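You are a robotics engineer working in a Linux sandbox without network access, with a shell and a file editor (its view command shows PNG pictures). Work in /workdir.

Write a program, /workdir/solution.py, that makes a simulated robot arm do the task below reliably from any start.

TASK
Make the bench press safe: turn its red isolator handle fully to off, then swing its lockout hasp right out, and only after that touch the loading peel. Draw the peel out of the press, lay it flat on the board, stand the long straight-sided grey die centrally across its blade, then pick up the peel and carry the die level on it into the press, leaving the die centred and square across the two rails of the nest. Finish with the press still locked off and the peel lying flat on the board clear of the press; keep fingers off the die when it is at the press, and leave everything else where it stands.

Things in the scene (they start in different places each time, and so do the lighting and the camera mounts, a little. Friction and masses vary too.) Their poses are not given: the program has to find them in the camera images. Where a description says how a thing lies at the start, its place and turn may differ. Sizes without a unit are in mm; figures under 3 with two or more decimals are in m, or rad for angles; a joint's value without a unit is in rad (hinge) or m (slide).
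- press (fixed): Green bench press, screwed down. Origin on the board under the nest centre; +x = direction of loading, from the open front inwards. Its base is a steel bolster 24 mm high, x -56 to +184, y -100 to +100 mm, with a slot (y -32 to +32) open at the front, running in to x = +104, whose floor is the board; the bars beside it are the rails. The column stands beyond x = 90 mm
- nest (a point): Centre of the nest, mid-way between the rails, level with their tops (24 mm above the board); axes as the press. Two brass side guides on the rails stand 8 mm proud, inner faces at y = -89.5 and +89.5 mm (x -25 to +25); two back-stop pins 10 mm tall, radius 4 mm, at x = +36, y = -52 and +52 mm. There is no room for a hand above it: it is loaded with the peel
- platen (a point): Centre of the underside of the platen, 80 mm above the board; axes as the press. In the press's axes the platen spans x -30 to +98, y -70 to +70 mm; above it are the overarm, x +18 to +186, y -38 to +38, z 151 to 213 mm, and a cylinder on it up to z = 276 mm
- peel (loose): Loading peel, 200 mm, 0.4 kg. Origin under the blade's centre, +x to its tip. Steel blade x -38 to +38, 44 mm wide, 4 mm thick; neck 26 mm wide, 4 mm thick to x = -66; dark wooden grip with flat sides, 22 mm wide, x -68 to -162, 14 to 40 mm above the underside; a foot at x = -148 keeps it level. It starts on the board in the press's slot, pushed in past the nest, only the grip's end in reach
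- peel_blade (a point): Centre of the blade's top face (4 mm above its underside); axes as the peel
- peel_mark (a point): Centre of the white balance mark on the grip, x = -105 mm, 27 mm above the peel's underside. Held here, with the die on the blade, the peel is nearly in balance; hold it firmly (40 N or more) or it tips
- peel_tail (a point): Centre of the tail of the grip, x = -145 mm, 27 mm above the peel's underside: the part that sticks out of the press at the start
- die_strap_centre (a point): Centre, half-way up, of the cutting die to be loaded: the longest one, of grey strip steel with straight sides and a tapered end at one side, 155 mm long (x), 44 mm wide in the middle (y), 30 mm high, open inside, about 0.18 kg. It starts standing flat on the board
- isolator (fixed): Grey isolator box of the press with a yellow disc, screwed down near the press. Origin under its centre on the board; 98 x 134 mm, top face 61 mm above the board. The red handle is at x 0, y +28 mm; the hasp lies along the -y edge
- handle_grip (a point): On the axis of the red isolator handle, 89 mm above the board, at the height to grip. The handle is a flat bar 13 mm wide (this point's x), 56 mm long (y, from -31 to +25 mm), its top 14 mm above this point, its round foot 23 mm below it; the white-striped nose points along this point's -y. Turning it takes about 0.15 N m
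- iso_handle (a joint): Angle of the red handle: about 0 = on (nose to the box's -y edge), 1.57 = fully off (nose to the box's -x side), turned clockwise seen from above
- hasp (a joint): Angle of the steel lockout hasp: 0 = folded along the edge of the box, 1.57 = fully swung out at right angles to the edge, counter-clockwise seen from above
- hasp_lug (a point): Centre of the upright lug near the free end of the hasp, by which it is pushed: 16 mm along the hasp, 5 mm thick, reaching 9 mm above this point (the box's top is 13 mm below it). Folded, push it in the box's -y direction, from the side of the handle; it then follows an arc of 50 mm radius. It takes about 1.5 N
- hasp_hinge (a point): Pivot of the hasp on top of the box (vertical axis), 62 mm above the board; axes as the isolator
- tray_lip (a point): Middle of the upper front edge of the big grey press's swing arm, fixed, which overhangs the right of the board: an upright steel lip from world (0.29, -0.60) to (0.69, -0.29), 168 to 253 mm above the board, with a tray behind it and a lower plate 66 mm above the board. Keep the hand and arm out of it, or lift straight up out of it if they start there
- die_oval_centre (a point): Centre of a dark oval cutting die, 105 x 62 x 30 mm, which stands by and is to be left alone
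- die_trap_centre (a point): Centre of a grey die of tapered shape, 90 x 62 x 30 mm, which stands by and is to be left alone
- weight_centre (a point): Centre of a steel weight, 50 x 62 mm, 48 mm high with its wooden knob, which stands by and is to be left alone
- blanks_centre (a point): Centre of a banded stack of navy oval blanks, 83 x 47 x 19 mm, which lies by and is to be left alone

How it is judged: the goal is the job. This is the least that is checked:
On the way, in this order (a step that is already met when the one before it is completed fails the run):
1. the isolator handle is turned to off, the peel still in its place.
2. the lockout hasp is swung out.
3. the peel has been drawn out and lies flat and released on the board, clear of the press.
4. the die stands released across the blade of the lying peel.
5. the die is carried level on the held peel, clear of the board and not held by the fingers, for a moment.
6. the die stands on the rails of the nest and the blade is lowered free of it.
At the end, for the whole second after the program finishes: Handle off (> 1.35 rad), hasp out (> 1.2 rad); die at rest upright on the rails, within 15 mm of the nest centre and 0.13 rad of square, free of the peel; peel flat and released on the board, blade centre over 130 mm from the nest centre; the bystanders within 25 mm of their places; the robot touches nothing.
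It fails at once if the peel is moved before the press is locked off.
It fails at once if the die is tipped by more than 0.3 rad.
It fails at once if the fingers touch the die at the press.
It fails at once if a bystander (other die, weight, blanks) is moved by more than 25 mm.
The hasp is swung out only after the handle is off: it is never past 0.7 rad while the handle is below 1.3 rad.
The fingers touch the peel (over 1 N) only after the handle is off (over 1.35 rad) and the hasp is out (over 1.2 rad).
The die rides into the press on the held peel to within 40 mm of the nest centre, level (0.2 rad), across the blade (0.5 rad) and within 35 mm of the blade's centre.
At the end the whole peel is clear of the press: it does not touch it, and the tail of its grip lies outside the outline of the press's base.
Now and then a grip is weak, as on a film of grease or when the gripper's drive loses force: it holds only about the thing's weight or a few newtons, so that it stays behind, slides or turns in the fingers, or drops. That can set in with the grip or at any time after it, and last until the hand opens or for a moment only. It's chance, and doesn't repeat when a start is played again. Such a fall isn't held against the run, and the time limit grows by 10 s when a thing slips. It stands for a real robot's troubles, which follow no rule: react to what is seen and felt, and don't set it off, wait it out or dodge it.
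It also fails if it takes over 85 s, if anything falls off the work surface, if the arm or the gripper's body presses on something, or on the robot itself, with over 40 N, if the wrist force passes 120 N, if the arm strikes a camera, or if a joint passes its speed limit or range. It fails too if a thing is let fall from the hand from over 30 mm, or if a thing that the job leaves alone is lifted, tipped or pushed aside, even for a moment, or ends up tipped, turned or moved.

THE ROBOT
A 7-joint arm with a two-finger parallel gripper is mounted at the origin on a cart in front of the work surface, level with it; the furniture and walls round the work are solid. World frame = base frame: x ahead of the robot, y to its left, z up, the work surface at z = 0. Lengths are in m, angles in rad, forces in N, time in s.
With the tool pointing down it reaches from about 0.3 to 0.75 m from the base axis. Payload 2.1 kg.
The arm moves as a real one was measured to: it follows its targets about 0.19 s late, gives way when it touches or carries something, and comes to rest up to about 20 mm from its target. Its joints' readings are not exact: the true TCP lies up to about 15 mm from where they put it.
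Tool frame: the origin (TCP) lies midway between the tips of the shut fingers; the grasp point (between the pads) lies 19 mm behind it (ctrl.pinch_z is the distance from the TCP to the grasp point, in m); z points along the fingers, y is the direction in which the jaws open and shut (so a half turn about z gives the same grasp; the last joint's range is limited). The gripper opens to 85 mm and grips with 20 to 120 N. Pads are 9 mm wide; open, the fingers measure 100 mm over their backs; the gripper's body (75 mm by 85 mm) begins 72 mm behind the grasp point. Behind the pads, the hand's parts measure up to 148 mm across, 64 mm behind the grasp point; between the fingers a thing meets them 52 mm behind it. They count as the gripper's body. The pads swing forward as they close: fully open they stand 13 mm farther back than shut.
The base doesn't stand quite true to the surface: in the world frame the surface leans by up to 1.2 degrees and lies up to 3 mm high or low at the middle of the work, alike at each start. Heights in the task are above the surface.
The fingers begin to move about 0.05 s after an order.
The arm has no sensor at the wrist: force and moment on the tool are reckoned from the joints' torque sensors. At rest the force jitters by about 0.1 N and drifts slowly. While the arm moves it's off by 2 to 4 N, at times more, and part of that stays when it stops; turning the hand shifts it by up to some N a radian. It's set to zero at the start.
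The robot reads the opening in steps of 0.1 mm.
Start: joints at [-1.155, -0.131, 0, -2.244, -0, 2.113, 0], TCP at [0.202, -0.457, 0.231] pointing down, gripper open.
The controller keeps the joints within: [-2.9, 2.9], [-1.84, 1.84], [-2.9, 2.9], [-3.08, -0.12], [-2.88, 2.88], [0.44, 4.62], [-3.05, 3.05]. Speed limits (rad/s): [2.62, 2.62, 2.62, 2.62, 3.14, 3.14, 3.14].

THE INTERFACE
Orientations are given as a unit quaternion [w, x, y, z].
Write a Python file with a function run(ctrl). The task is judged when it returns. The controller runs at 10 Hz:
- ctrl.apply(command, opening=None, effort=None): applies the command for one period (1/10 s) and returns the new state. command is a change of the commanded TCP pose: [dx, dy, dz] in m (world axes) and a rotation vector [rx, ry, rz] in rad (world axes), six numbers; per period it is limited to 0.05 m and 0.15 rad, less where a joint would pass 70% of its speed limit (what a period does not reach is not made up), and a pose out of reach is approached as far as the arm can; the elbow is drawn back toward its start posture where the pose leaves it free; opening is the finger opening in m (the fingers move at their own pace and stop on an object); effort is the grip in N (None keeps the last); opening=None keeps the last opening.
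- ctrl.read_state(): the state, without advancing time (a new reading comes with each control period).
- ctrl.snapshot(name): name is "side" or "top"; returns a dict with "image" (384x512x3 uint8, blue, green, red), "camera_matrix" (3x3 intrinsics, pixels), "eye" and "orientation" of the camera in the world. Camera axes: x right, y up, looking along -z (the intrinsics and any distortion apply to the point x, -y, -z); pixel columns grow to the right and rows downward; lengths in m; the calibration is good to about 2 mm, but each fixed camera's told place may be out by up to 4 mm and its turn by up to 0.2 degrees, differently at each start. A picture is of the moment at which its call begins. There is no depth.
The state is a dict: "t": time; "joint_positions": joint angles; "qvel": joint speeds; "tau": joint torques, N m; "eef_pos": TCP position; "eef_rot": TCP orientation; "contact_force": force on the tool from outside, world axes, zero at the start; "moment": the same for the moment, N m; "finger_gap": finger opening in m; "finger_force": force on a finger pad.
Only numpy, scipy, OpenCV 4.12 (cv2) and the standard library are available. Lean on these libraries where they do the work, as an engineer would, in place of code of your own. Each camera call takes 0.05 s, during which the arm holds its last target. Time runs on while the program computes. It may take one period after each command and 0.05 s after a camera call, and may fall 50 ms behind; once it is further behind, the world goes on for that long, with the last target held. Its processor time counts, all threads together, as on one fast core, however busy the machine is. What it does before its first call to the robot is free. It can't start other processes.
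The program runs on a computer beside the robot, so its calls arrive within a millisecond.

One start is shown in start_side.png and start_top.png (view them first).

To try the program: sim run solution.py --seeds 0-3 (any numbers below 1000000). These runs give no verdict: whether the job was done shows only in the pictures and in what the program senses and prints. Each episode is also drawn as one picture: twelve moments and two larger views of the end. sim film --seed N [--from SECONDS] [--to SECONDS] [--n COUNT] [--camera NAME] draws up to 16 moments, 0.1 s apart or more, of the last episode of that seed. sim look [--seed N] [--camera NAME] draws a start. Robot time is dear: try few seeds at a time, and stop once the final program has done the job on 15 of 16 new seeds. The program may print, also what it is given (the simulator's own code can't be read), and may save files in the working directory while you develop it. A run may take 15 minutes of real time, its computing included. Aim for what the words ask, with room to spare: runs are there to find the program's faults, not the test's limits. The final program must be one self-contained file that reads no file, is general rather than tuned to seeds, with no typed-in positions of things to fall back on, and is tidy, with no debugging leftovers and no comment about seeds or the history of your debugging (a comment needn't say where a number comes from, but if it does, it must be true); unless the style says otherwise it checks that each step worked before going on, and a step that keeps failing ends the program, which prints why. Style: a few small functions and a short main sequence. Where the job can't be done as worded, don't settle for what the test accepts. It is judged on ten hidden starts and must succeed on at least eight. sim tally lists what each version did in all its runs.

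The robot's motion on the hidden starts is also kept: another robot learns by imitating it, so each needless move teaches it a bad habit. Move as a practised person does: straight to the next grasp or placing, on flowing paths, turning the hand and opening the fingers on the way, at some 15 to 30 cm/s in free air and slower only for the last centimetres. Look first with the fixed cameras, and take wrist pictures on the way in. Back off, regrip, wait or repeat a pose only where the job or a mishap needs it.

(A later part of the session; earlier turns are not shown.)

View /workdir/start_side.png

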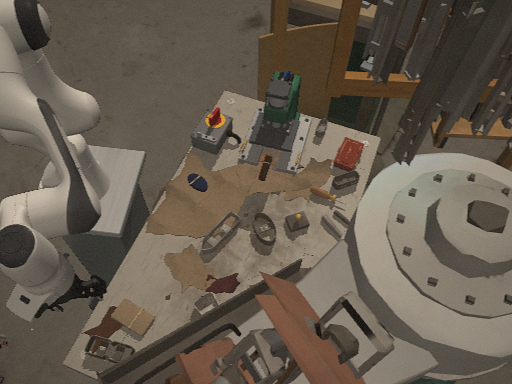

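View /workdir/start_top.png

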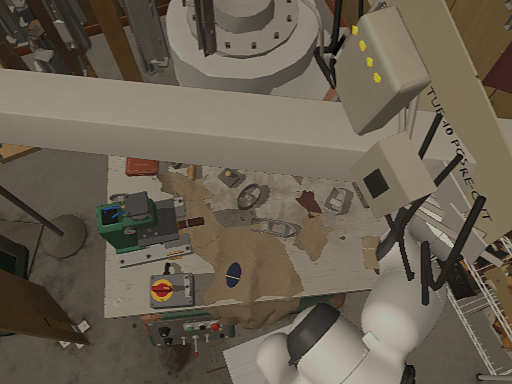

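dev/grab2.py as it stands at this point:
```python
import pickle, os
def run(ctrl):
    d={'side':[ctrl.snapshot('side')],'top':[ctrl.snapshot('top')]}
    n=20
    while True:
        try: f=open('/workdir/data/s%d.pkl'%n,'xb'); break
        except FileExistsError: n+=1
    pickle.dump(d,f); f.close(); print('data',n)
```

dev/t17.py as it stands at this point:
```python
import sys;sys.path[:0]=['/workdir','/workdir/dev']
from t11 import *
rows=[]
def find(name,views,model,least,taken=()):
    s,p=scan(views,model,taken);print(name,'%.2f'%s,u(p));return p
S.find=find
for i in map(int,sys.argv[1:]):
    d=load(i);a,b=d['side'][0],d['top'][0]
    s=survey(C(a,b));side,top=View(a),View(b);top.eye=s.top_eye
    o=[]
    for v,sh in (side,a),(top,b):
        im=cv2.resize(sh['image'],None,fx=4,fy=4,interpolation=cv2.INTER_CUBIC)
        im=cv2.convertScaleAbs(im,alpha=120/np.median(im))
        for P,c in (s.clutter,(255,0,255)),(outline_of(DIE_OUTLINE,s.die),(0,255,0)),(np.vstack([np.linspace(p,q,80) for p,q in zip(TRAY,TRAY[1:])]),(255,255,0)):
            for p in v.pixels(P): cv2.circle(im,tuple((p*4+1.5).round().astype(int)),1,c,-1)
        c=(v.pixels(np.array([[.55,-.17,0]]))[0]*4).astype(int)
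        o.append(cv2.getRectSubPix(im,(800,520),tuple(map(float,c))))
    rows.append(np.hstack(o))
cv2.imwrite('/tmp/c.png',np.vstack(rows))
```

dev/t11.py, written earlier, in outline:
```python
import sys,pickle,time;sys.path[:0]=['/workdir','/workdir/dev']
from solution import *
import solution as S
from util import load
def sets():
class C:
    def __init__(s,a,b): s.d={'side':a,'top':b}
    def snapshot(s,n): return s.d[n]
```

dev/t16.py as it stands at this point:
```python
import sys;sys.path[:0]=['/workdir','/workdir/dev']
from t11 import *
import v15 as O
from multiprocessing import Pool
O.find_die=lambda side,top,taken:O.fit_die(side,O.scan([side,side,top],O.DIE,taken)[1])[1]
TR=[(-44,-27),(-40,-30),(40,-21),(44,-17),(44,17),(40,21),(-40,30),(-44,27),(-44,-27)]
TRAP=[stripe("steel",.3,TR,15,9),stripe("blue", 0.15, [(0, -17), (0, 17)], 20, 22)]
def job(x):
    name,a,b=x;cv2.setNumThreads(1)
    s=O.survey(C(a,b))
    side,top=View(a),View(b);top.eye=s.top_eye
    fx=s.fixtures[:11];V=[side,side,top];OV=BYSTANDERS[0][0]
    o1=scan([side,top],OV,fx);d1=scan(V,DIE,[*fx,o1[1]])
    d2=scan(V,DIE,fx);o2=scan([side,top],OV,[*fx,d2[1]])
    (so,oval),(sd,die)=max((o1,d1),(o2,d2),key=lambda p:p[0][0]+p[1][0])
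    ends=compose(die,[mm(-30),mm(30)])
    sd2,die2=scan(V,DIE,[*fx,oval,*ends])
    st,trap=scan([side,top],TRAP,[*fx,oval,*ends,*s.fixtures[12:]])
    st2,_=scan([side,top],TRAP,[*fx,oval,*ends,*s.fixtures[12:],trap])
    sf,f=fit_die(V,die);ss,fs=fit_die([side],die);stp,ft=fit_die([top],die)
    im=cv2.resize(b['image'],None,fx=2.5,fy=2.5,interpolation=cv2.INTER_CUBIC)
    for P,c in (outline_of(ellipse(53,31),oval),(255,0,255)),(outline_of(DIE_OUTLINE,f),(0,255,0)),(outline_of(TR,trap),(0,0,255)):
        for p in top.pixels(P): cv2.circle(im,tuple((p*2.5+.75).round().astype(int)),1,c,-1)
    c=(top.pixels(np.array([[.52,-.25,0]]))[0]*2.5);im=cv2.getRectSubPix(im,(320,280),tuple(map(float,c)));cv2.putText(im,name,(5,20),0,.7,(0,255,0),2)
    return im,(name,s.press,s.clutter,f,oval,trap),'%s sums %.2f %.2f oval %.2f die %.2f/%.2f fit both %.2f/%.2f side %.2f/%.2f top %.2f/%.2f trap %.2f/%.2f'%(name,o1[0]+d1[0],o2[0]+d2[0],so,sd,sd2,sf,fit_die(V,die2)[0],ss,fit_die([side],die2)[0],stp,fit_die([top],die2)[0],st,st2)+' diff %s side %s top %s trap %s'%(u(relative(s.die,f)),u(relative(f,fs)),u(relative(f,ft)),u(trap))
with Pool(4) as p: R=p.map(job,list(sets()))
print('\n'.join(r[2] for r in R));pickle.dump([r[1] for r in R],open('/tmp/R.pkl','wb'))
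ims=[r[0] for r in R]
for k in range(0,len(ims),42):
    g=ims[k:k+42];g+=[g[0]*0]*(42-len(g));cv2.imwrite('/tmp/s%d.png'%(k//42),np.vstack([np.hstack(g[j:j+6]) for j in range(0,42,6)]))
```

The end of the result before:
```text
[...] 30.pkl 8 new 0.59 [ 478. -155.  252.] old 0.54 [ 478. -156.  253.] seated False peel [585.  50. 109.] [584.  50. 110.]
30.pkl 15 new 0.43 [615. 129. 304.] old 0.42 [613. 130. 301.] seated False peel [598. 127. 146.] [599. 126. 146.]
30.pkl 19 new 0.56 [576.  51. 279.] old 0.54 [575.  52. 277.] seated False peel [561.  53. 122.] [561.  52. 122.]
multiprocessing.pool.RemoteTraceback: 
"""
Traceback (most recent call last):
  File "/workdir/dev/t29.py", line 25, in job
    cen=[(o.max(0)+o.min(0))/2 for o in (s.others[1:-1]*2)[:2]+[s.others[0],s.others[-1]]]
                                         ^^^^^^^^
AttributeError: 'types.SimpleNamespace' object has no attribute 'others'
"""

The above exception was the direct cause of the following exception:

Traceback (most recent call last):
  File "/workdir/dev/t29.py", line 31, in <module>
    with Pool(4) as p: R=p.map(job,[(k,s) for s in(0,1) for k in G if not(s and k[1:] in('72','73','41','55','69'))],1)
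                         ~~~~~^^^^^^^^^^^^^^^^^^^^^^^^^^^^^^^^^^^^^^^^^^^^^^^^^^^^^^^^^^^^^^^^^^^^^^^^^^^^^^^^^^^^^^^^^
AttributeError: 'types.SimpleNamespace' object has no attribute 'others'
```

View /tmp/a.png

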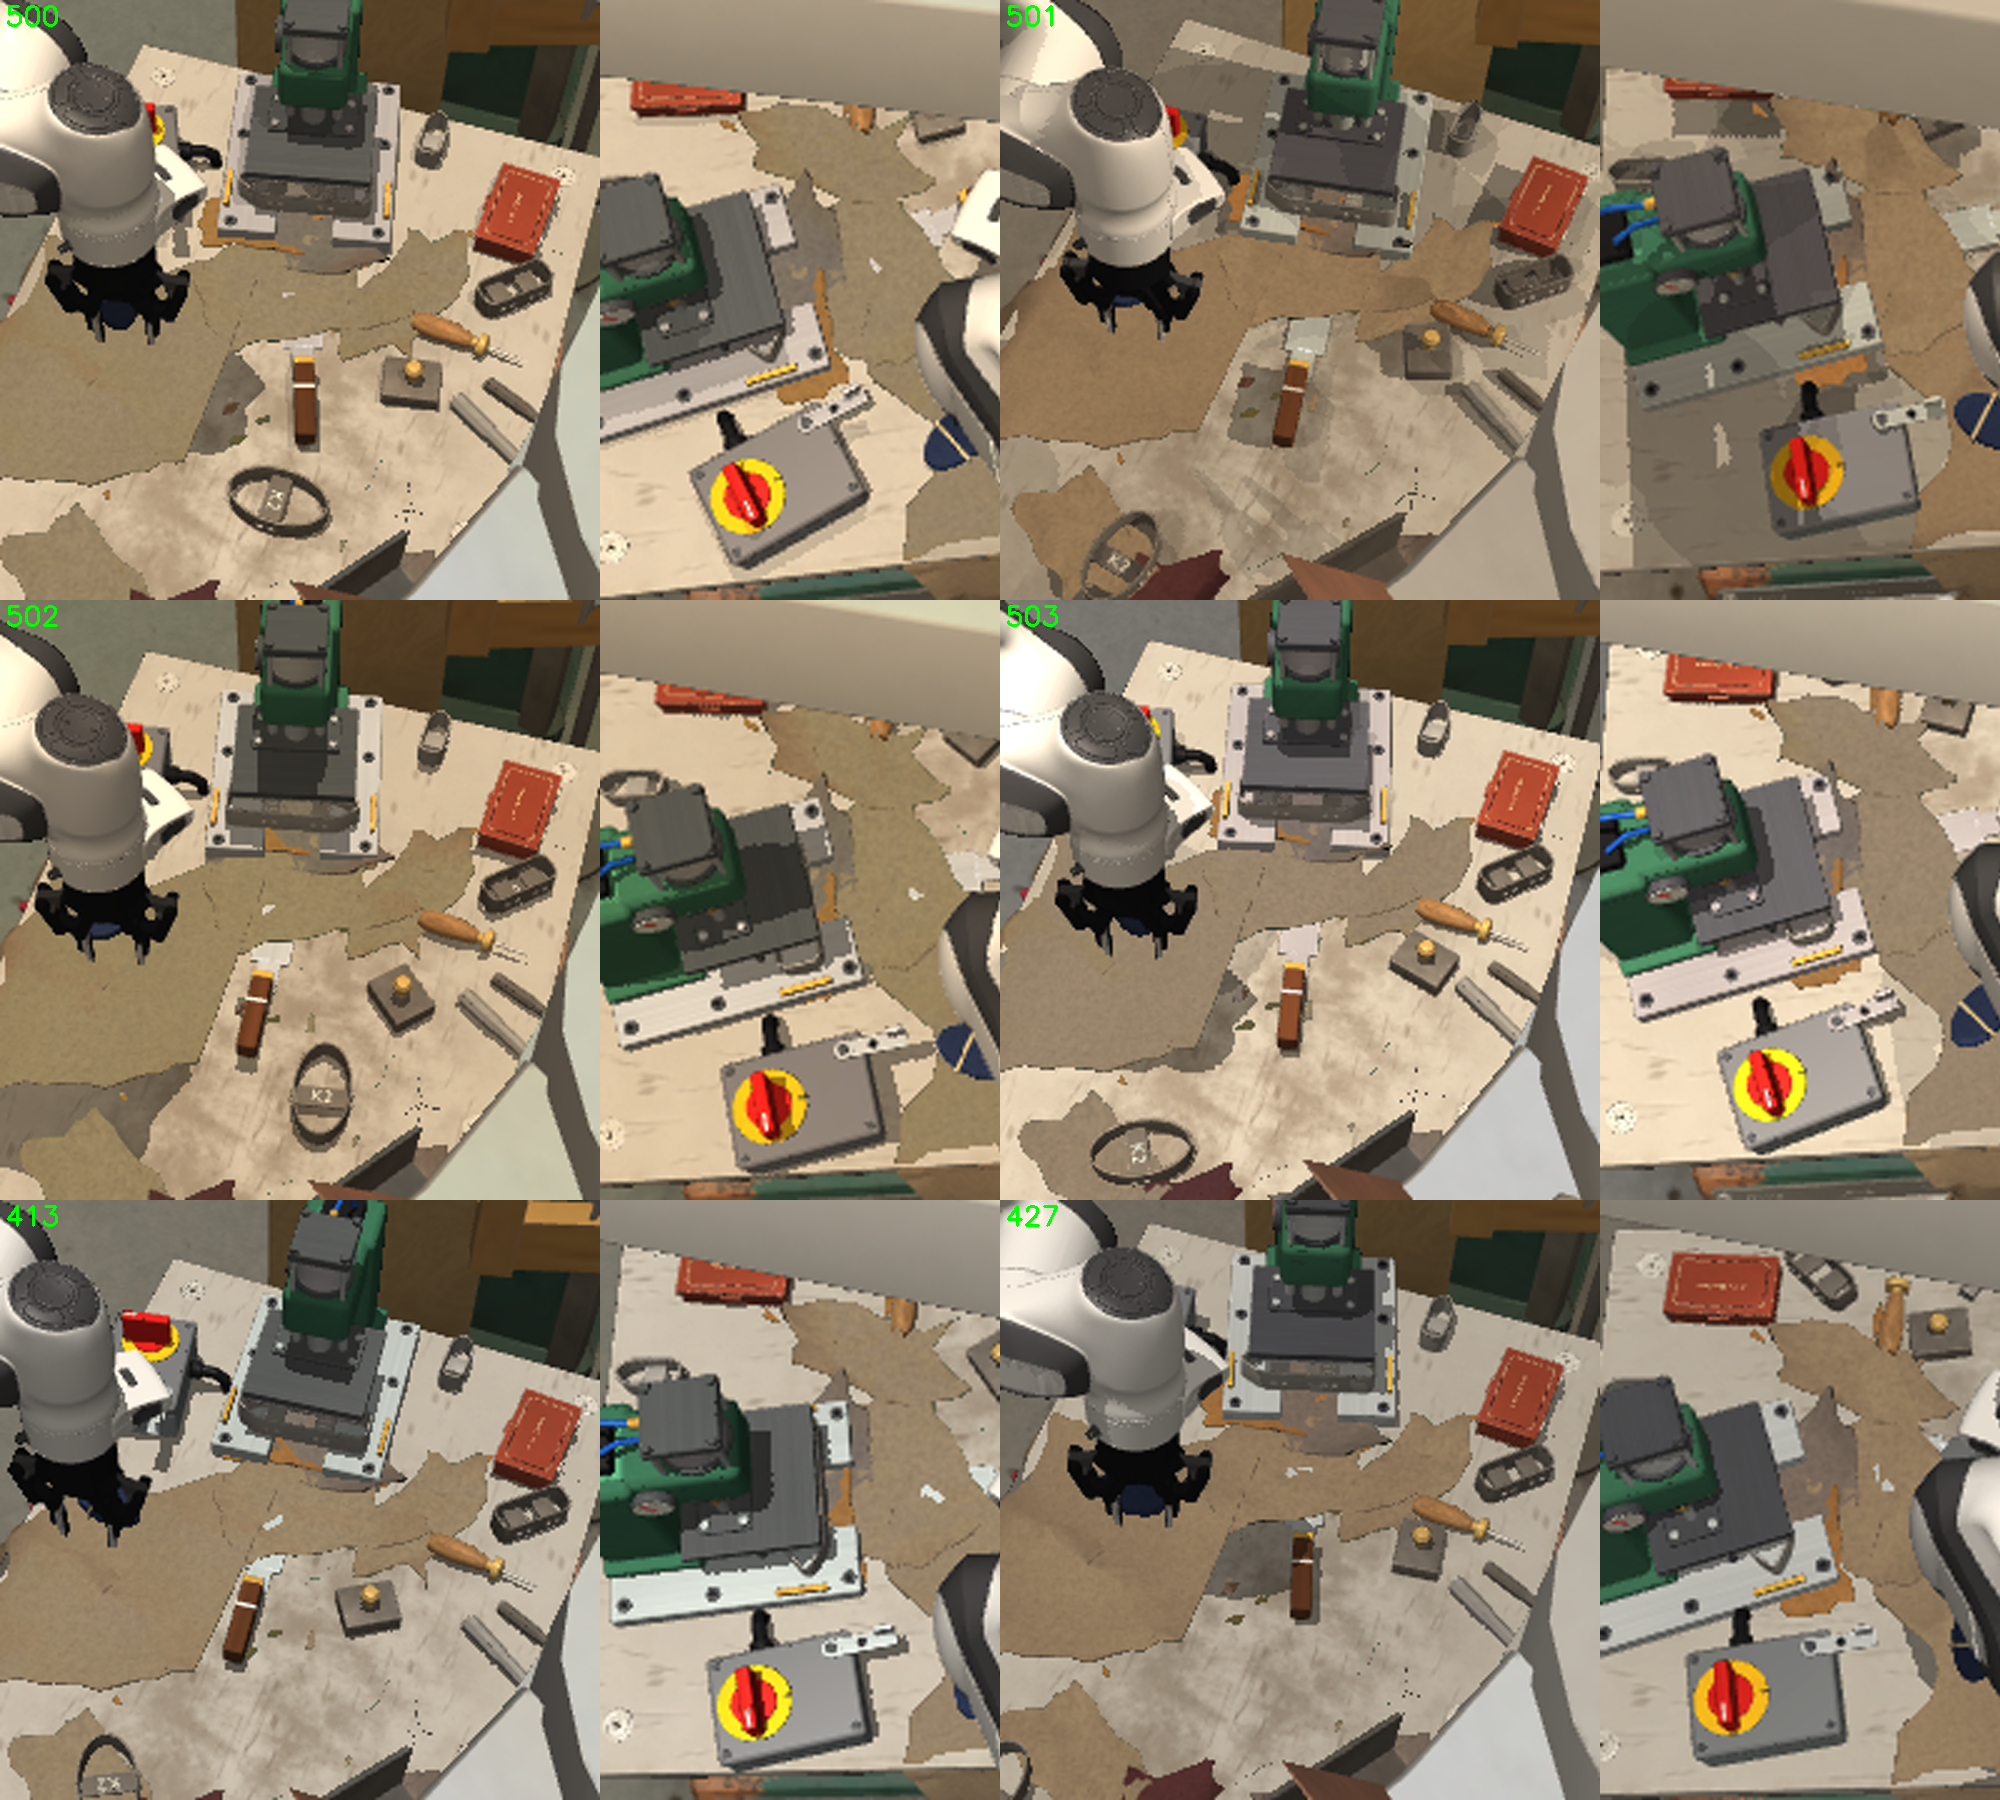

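```bash
cd /workdir && python3 - <<'E'
import ast,re
s=open('solution.py').read();t=ast.parse(s)
names=[n.name for n in ast.walk(t) if isinstance(n,(ast.FunctionDef,ast.ClassDef))]+[x.id for n in t.body if isinstance(n,ast.Assign) for g in n.targets for x in ast.walk(g) if isinstance(x,ast.Name)]
print('unused',[n for n in names if len(re.findall(r'\b%s\b'%n,s))<2 and not n.startswith('__')],len(s.splitlines()),max(map(len,s.splitlines())))
print(set(re.findall(r'scene\.(\w+)',s)))
E
md5sum solution.py; sim run solution.py --seeds 600-603 2>&1 | grep -v drawn
```

```text
unused ['run'] 933 118
{'hasp', 'peel', 'die', 'isolator', 'top_eye', 'press', 'first_view', 'handle', 'clutter', 'standing'}
7f3580b91ae54f14da498a949bf8e2fa  solution.py
seed 600: ran (54.04 s, 5.04 s of it while the program computed)
  peaks (forces smoothed over 0.04 s; joint_speed as a share of its limit): {'wrist_N': 62.31, 'joint_speed': 0.41}
  printed:
      2.5 s  turn_handle
     10.7 s  swing_hasp
     15.7 s  draw_peel
     20.8 s  stand_die
     23.6 s  look_again
     26.9 s  stand_die
     31.4 s  look_again
     35.1 s  stand_die
     39.7 s  look_again
     43.6 s  stand_die
     48.2 s  look_again
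    stopped: stand_die has not worked in 4 tries
seed 601: ran (40.61 s, 1.96 s of it while the program computed)
  peaks (forces smoothed over 0.04 s; joint_speed as a share of its limit): {'wrist_N': 12.17, 'joint_speed': 0.48}
  printed:
      1.9 s  turn_handle
     10.3 s  swing_hasp
     15.4 s  draw_peel
     21.4 s  stand_die
     28.8 s  load_die
    done: the die is seen 5 mm off centre and 0.03 rad off square
seed 602: ran (41.06 s, 1.81 s of it while the program computed)
  peaks (forces smoothed over 0.04 s; joint_speed as a share of its limit): {'wrist_N': 12.51, 'joint_speed': 0.48}
  printed:
      1.8 s  turn_handle
     10.1 s  swing_hasp
     15.3 s  draw_peel
     21.0 s  stand_die
     28.8 s  load_die
    done: the die is seen 6 mm off centre and 0.01 rad off square
seed 603: ran (40.2 s, 1.95 s of it while the program computed)
  peaks (forces smoothed over 0.04 s; joint_speed as a share of its limit): {'wrist_N': 12.6, 'joint_speed': 0.46}
  printed:
      1.9 s  turn_handle
     10.2 s  swing_hasp
     15.4 s  draw_peel
     20.4 s  stand_die
     28.2 s  load_die
    done: the die is seen 4 mm off centre and 0.04 rad off square
4 run
```

```bash
cd /workdir && sim tally | tail -1; sim film --seed 600 --from 21.5 --to 24.5 --n 12; cp $(ls -t pics/part_*_600.png | head -1) /tmp/p.png; sim run dev/grab2.py --seeds 600 | grep data; OMP_NUM_THREADS=1 python3 dev/t17.py 74
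```

View /tmp/p.png

```text
version 19, solution.py as it stands: 4 runs, on seeds 600-603; peak wrist force 62 N, highest fall 0 mm, largest shift of a thing to be left alone 0 mm
picture: /workdir/pics/part_5_600.png
    data 74
Traceback (most recent call last):
  File "/workdir/dev/t17.py", line 9, in <module>
    s=survey(C(a,b));side,top=View(a),View(b);top.eye=s.top_eye
  File "/workdir/solution.py", line 404, in survey
    isolator = align(side, top, ISOLATOR, find("isolator", [top], ISOLATOR, 0.35))
                                          ~~~~^^^^^^^^^^^^^^^^^^^^^^^^^^^^^^^^^^^
  File "/workdir/dev/t17.py", line 5, in find
    s,p=scan(views,model,taken);print(name,'%.2f'%s,u(p));return p
        ~~~~^^^^^^^^^^^^^^^^^^^
  File "/workdir/solution.py", line 307, in scan
    half = int(max(np.linalg.norm(probes.inside[:, :2], axis=1).max() for probes in model) / cell) + 6
           ~~~^^^^^^^^^^^^^^^^^^^^^^^^^^^^^^^^^^^^^^^^^^^^^^^^^^^^^^^^^^^^^^^^^^^^^^^^^^^^^^^^^^^^
TypeError: only length-1 arrays can be converted to Python scalars
```

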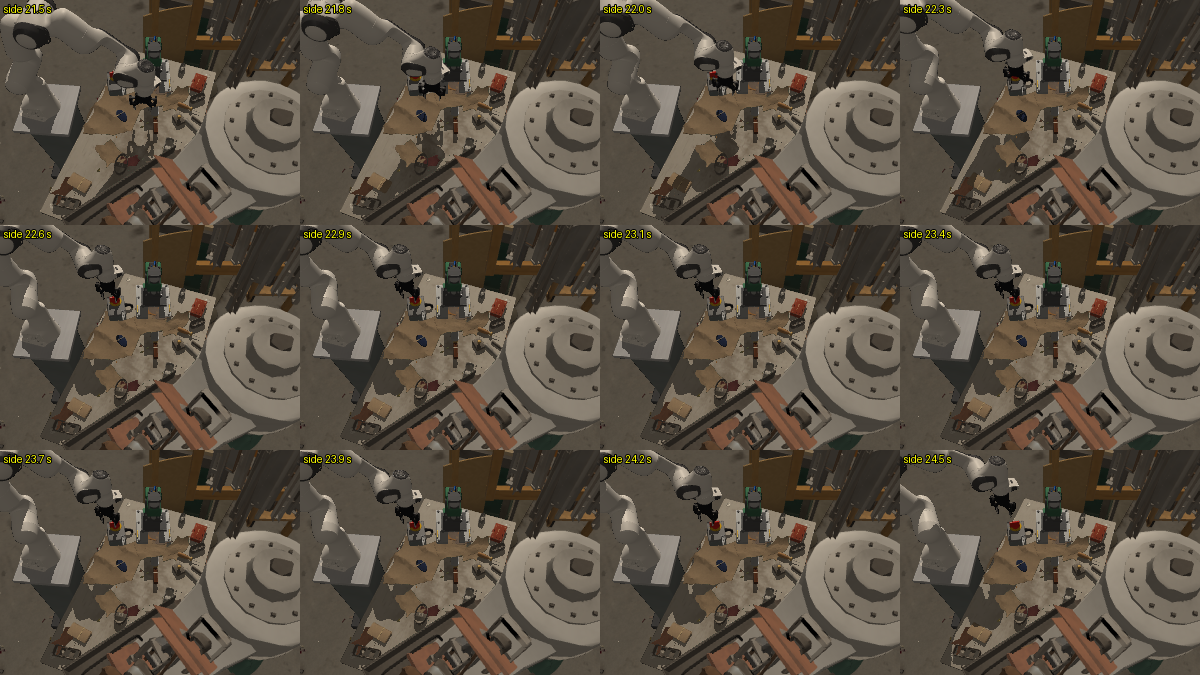

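```bash
cd /workdir && sed -i 's/scan(views,model,taken)/scan(views,model)/' dev/t17.py && cat >> dev/t17.py <<'E'
print(u(s.isolator),[ (o.mean(0)[:2]*1e3).round() for o in s.standing])
E
OMP_NUM_THREADS=1 python3 dev/t17.py 74; python3 -c "
import sys;sys.path[:0]=['/workdir','/workdir/dev']
from t11 import *
d=load(74);a,b=d['side'][0],d['top'][0];s=survey(C(a,b));vs=View(a),View(b);vs[1].eye=s.top_eye;o=[]
for v,sh in zip(without(vs,s.standing),(a,b)):
    im=cv2.convertScaleAbs(sh['image'],alpha=1.8);im[np.isnan(v.channels['dark'])]//=2;im=cv2.resize(im,None,fx=3,fy=3,interpolation=cv2.INTER_CUBIC)
    for q in v.pixels(outline_of(DIE_OUTLINE,s.die)+[0,0,.015]): cv2.circle(im,tuple((q*3+1).round().astype(int)),1,(0,255,0),-1)
    o.append(im[200:1000,250:1250])
cv2.imwrite('/tmp/d.png',np.hstack(o))"
```

View /tmp/d.png

```text
isolator 0.67 [351. 196.  24.]
press 0.48 [575. 185. 168.]
peel 0.69 [562. 236. 169.]
long die 0.21 [ 307.  221. -191.]
Traceback (most recent call last):
  File "/workdir/dev/t17.py", line 14, in <module>
    for P,c in (s.clutter,(255,0,255)),(outline_of(DIE_OUTLINE,s.die),(0,255,0)),(np.vstack([np.linspace(p,q,80) for p,q in zip(TRAY,TRAY[1:])]),(255,255,0)):
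                                                                                                                                ^^^^
NameError: name 'TRAY' is not defined
```

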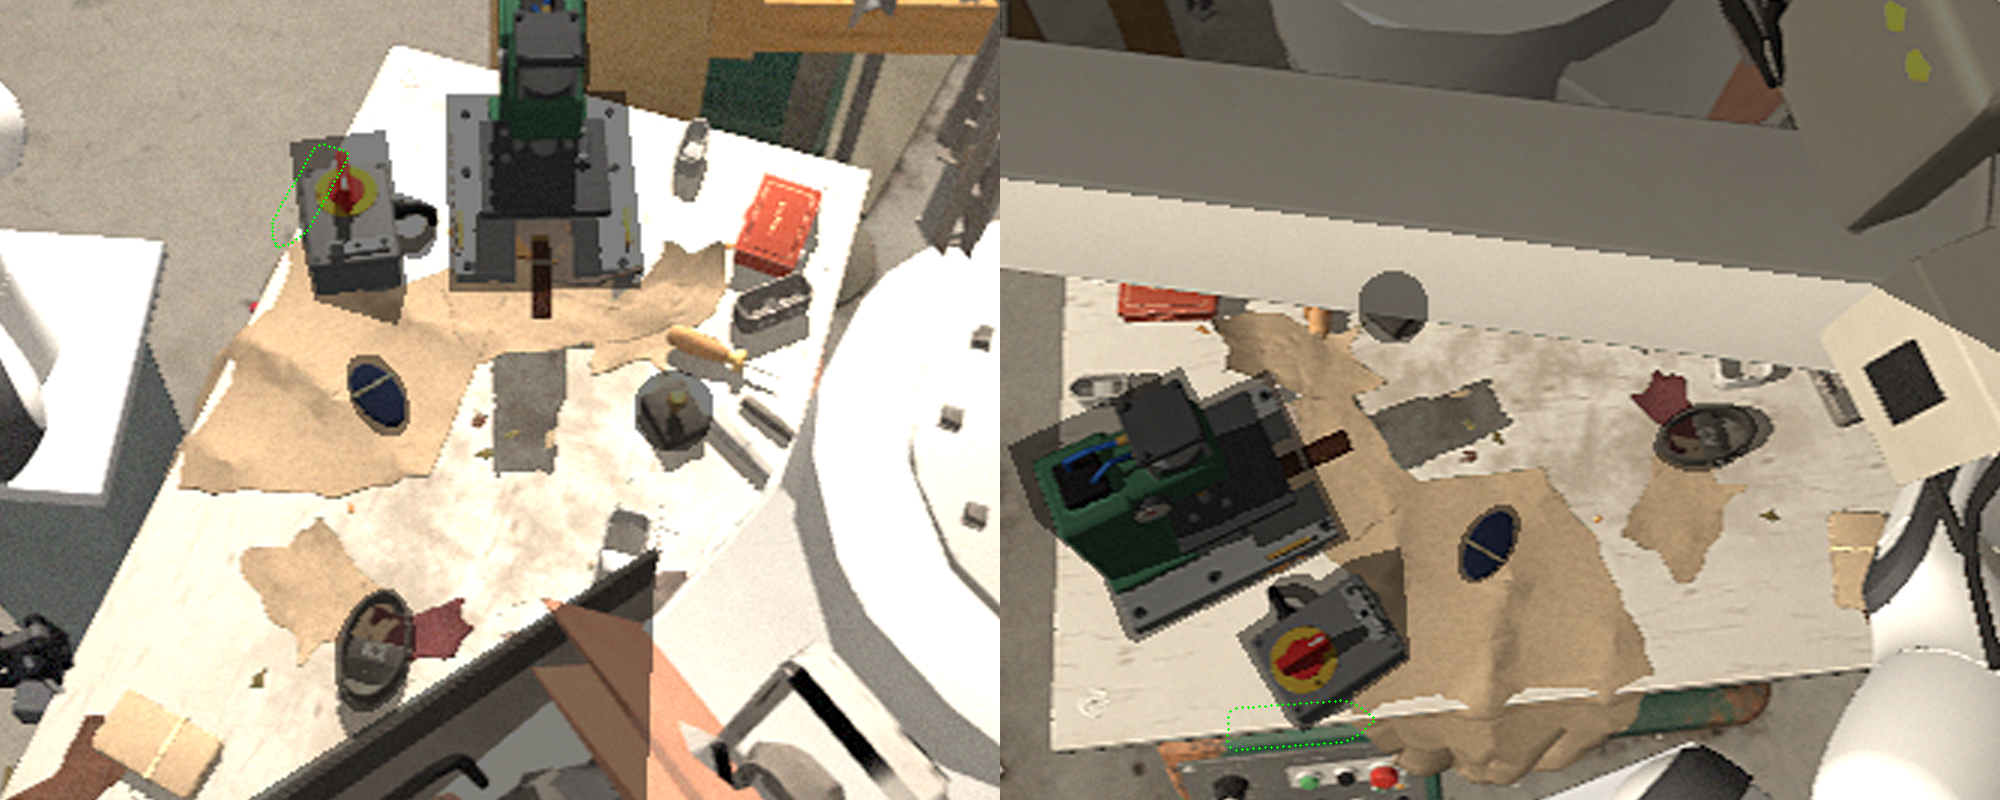

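```bash
cd /workdir && cat > dev/t34.py <<'E'
import sys;sys.path[:0]=['/workdir','/workdir/dev']
from t11 import *
G=pickle.load(open('/workdir/dev/G.pkl','rb'))
d=load(74);a,b=d['side'][0],d['top'][0];s=survey(C(a,b));vs=View(a),View(b);vs[1].eye=s.top_eye;vs=without(vs,s.standing)
M=DIES['long die'][0]
H=sorted([refine(pairs(vs,M),mm(670,-215,0,y),mm(4,4,0,.05),reach=(8,8,0,2)) for y in np.arange(-3.1,3.1,.25)],key=lambda h:-h[0])
for h in H[:4]: print(h[0],u(h[1]),[match(pairs(vs,[m]),[h[1]]) for m in M])
p=H[0][1];G['d74']=dict(a=a,b=b,die=p,oval=s.standing[4].mean(0));pickle.dump(G,open('/workdir/dev/G.pkl','wb'))
im=cv2.resize(a['image'],None,fx=8,fy=8,interpolation=cv2.INTER_CUBIC);raw=im.copy()
for q in vs[0].pixels(outline_of(DIE_OUTLINE,p)+[0,0,.024]): cv2.circle(im,tuple((q*8+3.5).round().astype(int)),1,(0,255,0),-1)
cv2.imwrite('/tmp/c.png',np.hstack([cv2.getRectSubPix(x,(550,550),tuple(map(float,vs[0].pixels(p[None,:3])[0]*8))) for x in(raw,im)]))
E
python3 dev/t34.py
```

View /tmp/c.png

```text
0.08694556122118999 [ 671. -226. -182.] [array([0.14]), array([0.06]), array([0.02]), array([-0.1])]
0.06812943742143113 [ 677. -228. -168.] [array([0.11]), array([0.04]), array([-0.04]), array([-0.06])]
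0.06439308019784781 [ 670. -226. -197.] [array([0.11]), array([0.03]), array([0.02]), array([-0.1])]
0.05837044797956461 [ 691. -225. -144.] [array([0.09]), array([0.04]), array([-0.04]), array([0.01])]
```

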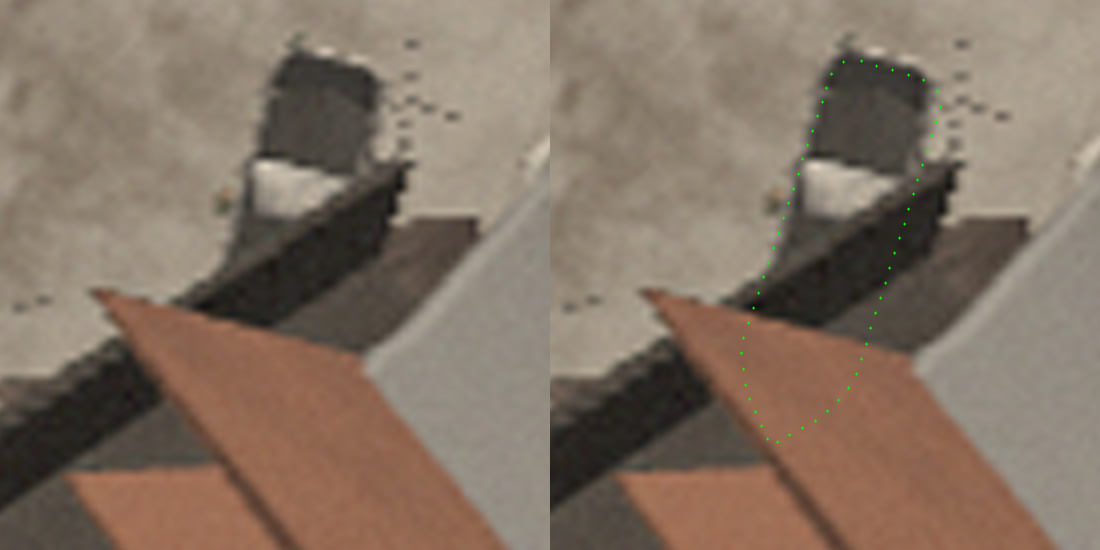

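```bash
cd /workdir && time sim look --seed 700 --camera side; sim look --help | head -20
```

```text
picture: /workdir/pics/look_4.png
usage: sim look [-h] [--seed SEED] [--camera CAMERA]

options:
  -h, --help       show this help message and exit
  --seed SEED
  --camera CAMERA

real	0m4.782s
user	0m0.039s
sys	0m0.008s
```

```bash
cd /workdir && mkdir -p dev/looks && for s in $(seq 700 859); do f=$(sim look --seed $s --camera side | awk '/picture/{print $2}'); mv $f dev/looks/$s.png; done; python3 - <<'E'
import cv2,numpy as np
ims=[]
for s in range(700,860):
    im=cv2.imread('/workdir/dev/looks/%d.png'%s);k=im.shape[1]/512
    c=cv2.resize(im[int(215*k):int(335*k),int(205*k):int(345*k)],(196,168),interpolation=cv2.INTER_AREA);c=cv2.convertScaleAbs(c,alpha=130/np.median(c));cv2.putText(c,str(s),(2,14),0,.5,(0,0,255),2);ims.append(c)
print(im.shape)
for k in 0,1: cv2.imwrite('/tmp/s%d.png'%k,np.vstack([np.hstack(ims[j:j+10]) for j in range(80*k,80*k+80,10)]))
E
```

View /tmp/s0.png

View /tmp/s1.png

```text
(384, 512, 3)
```

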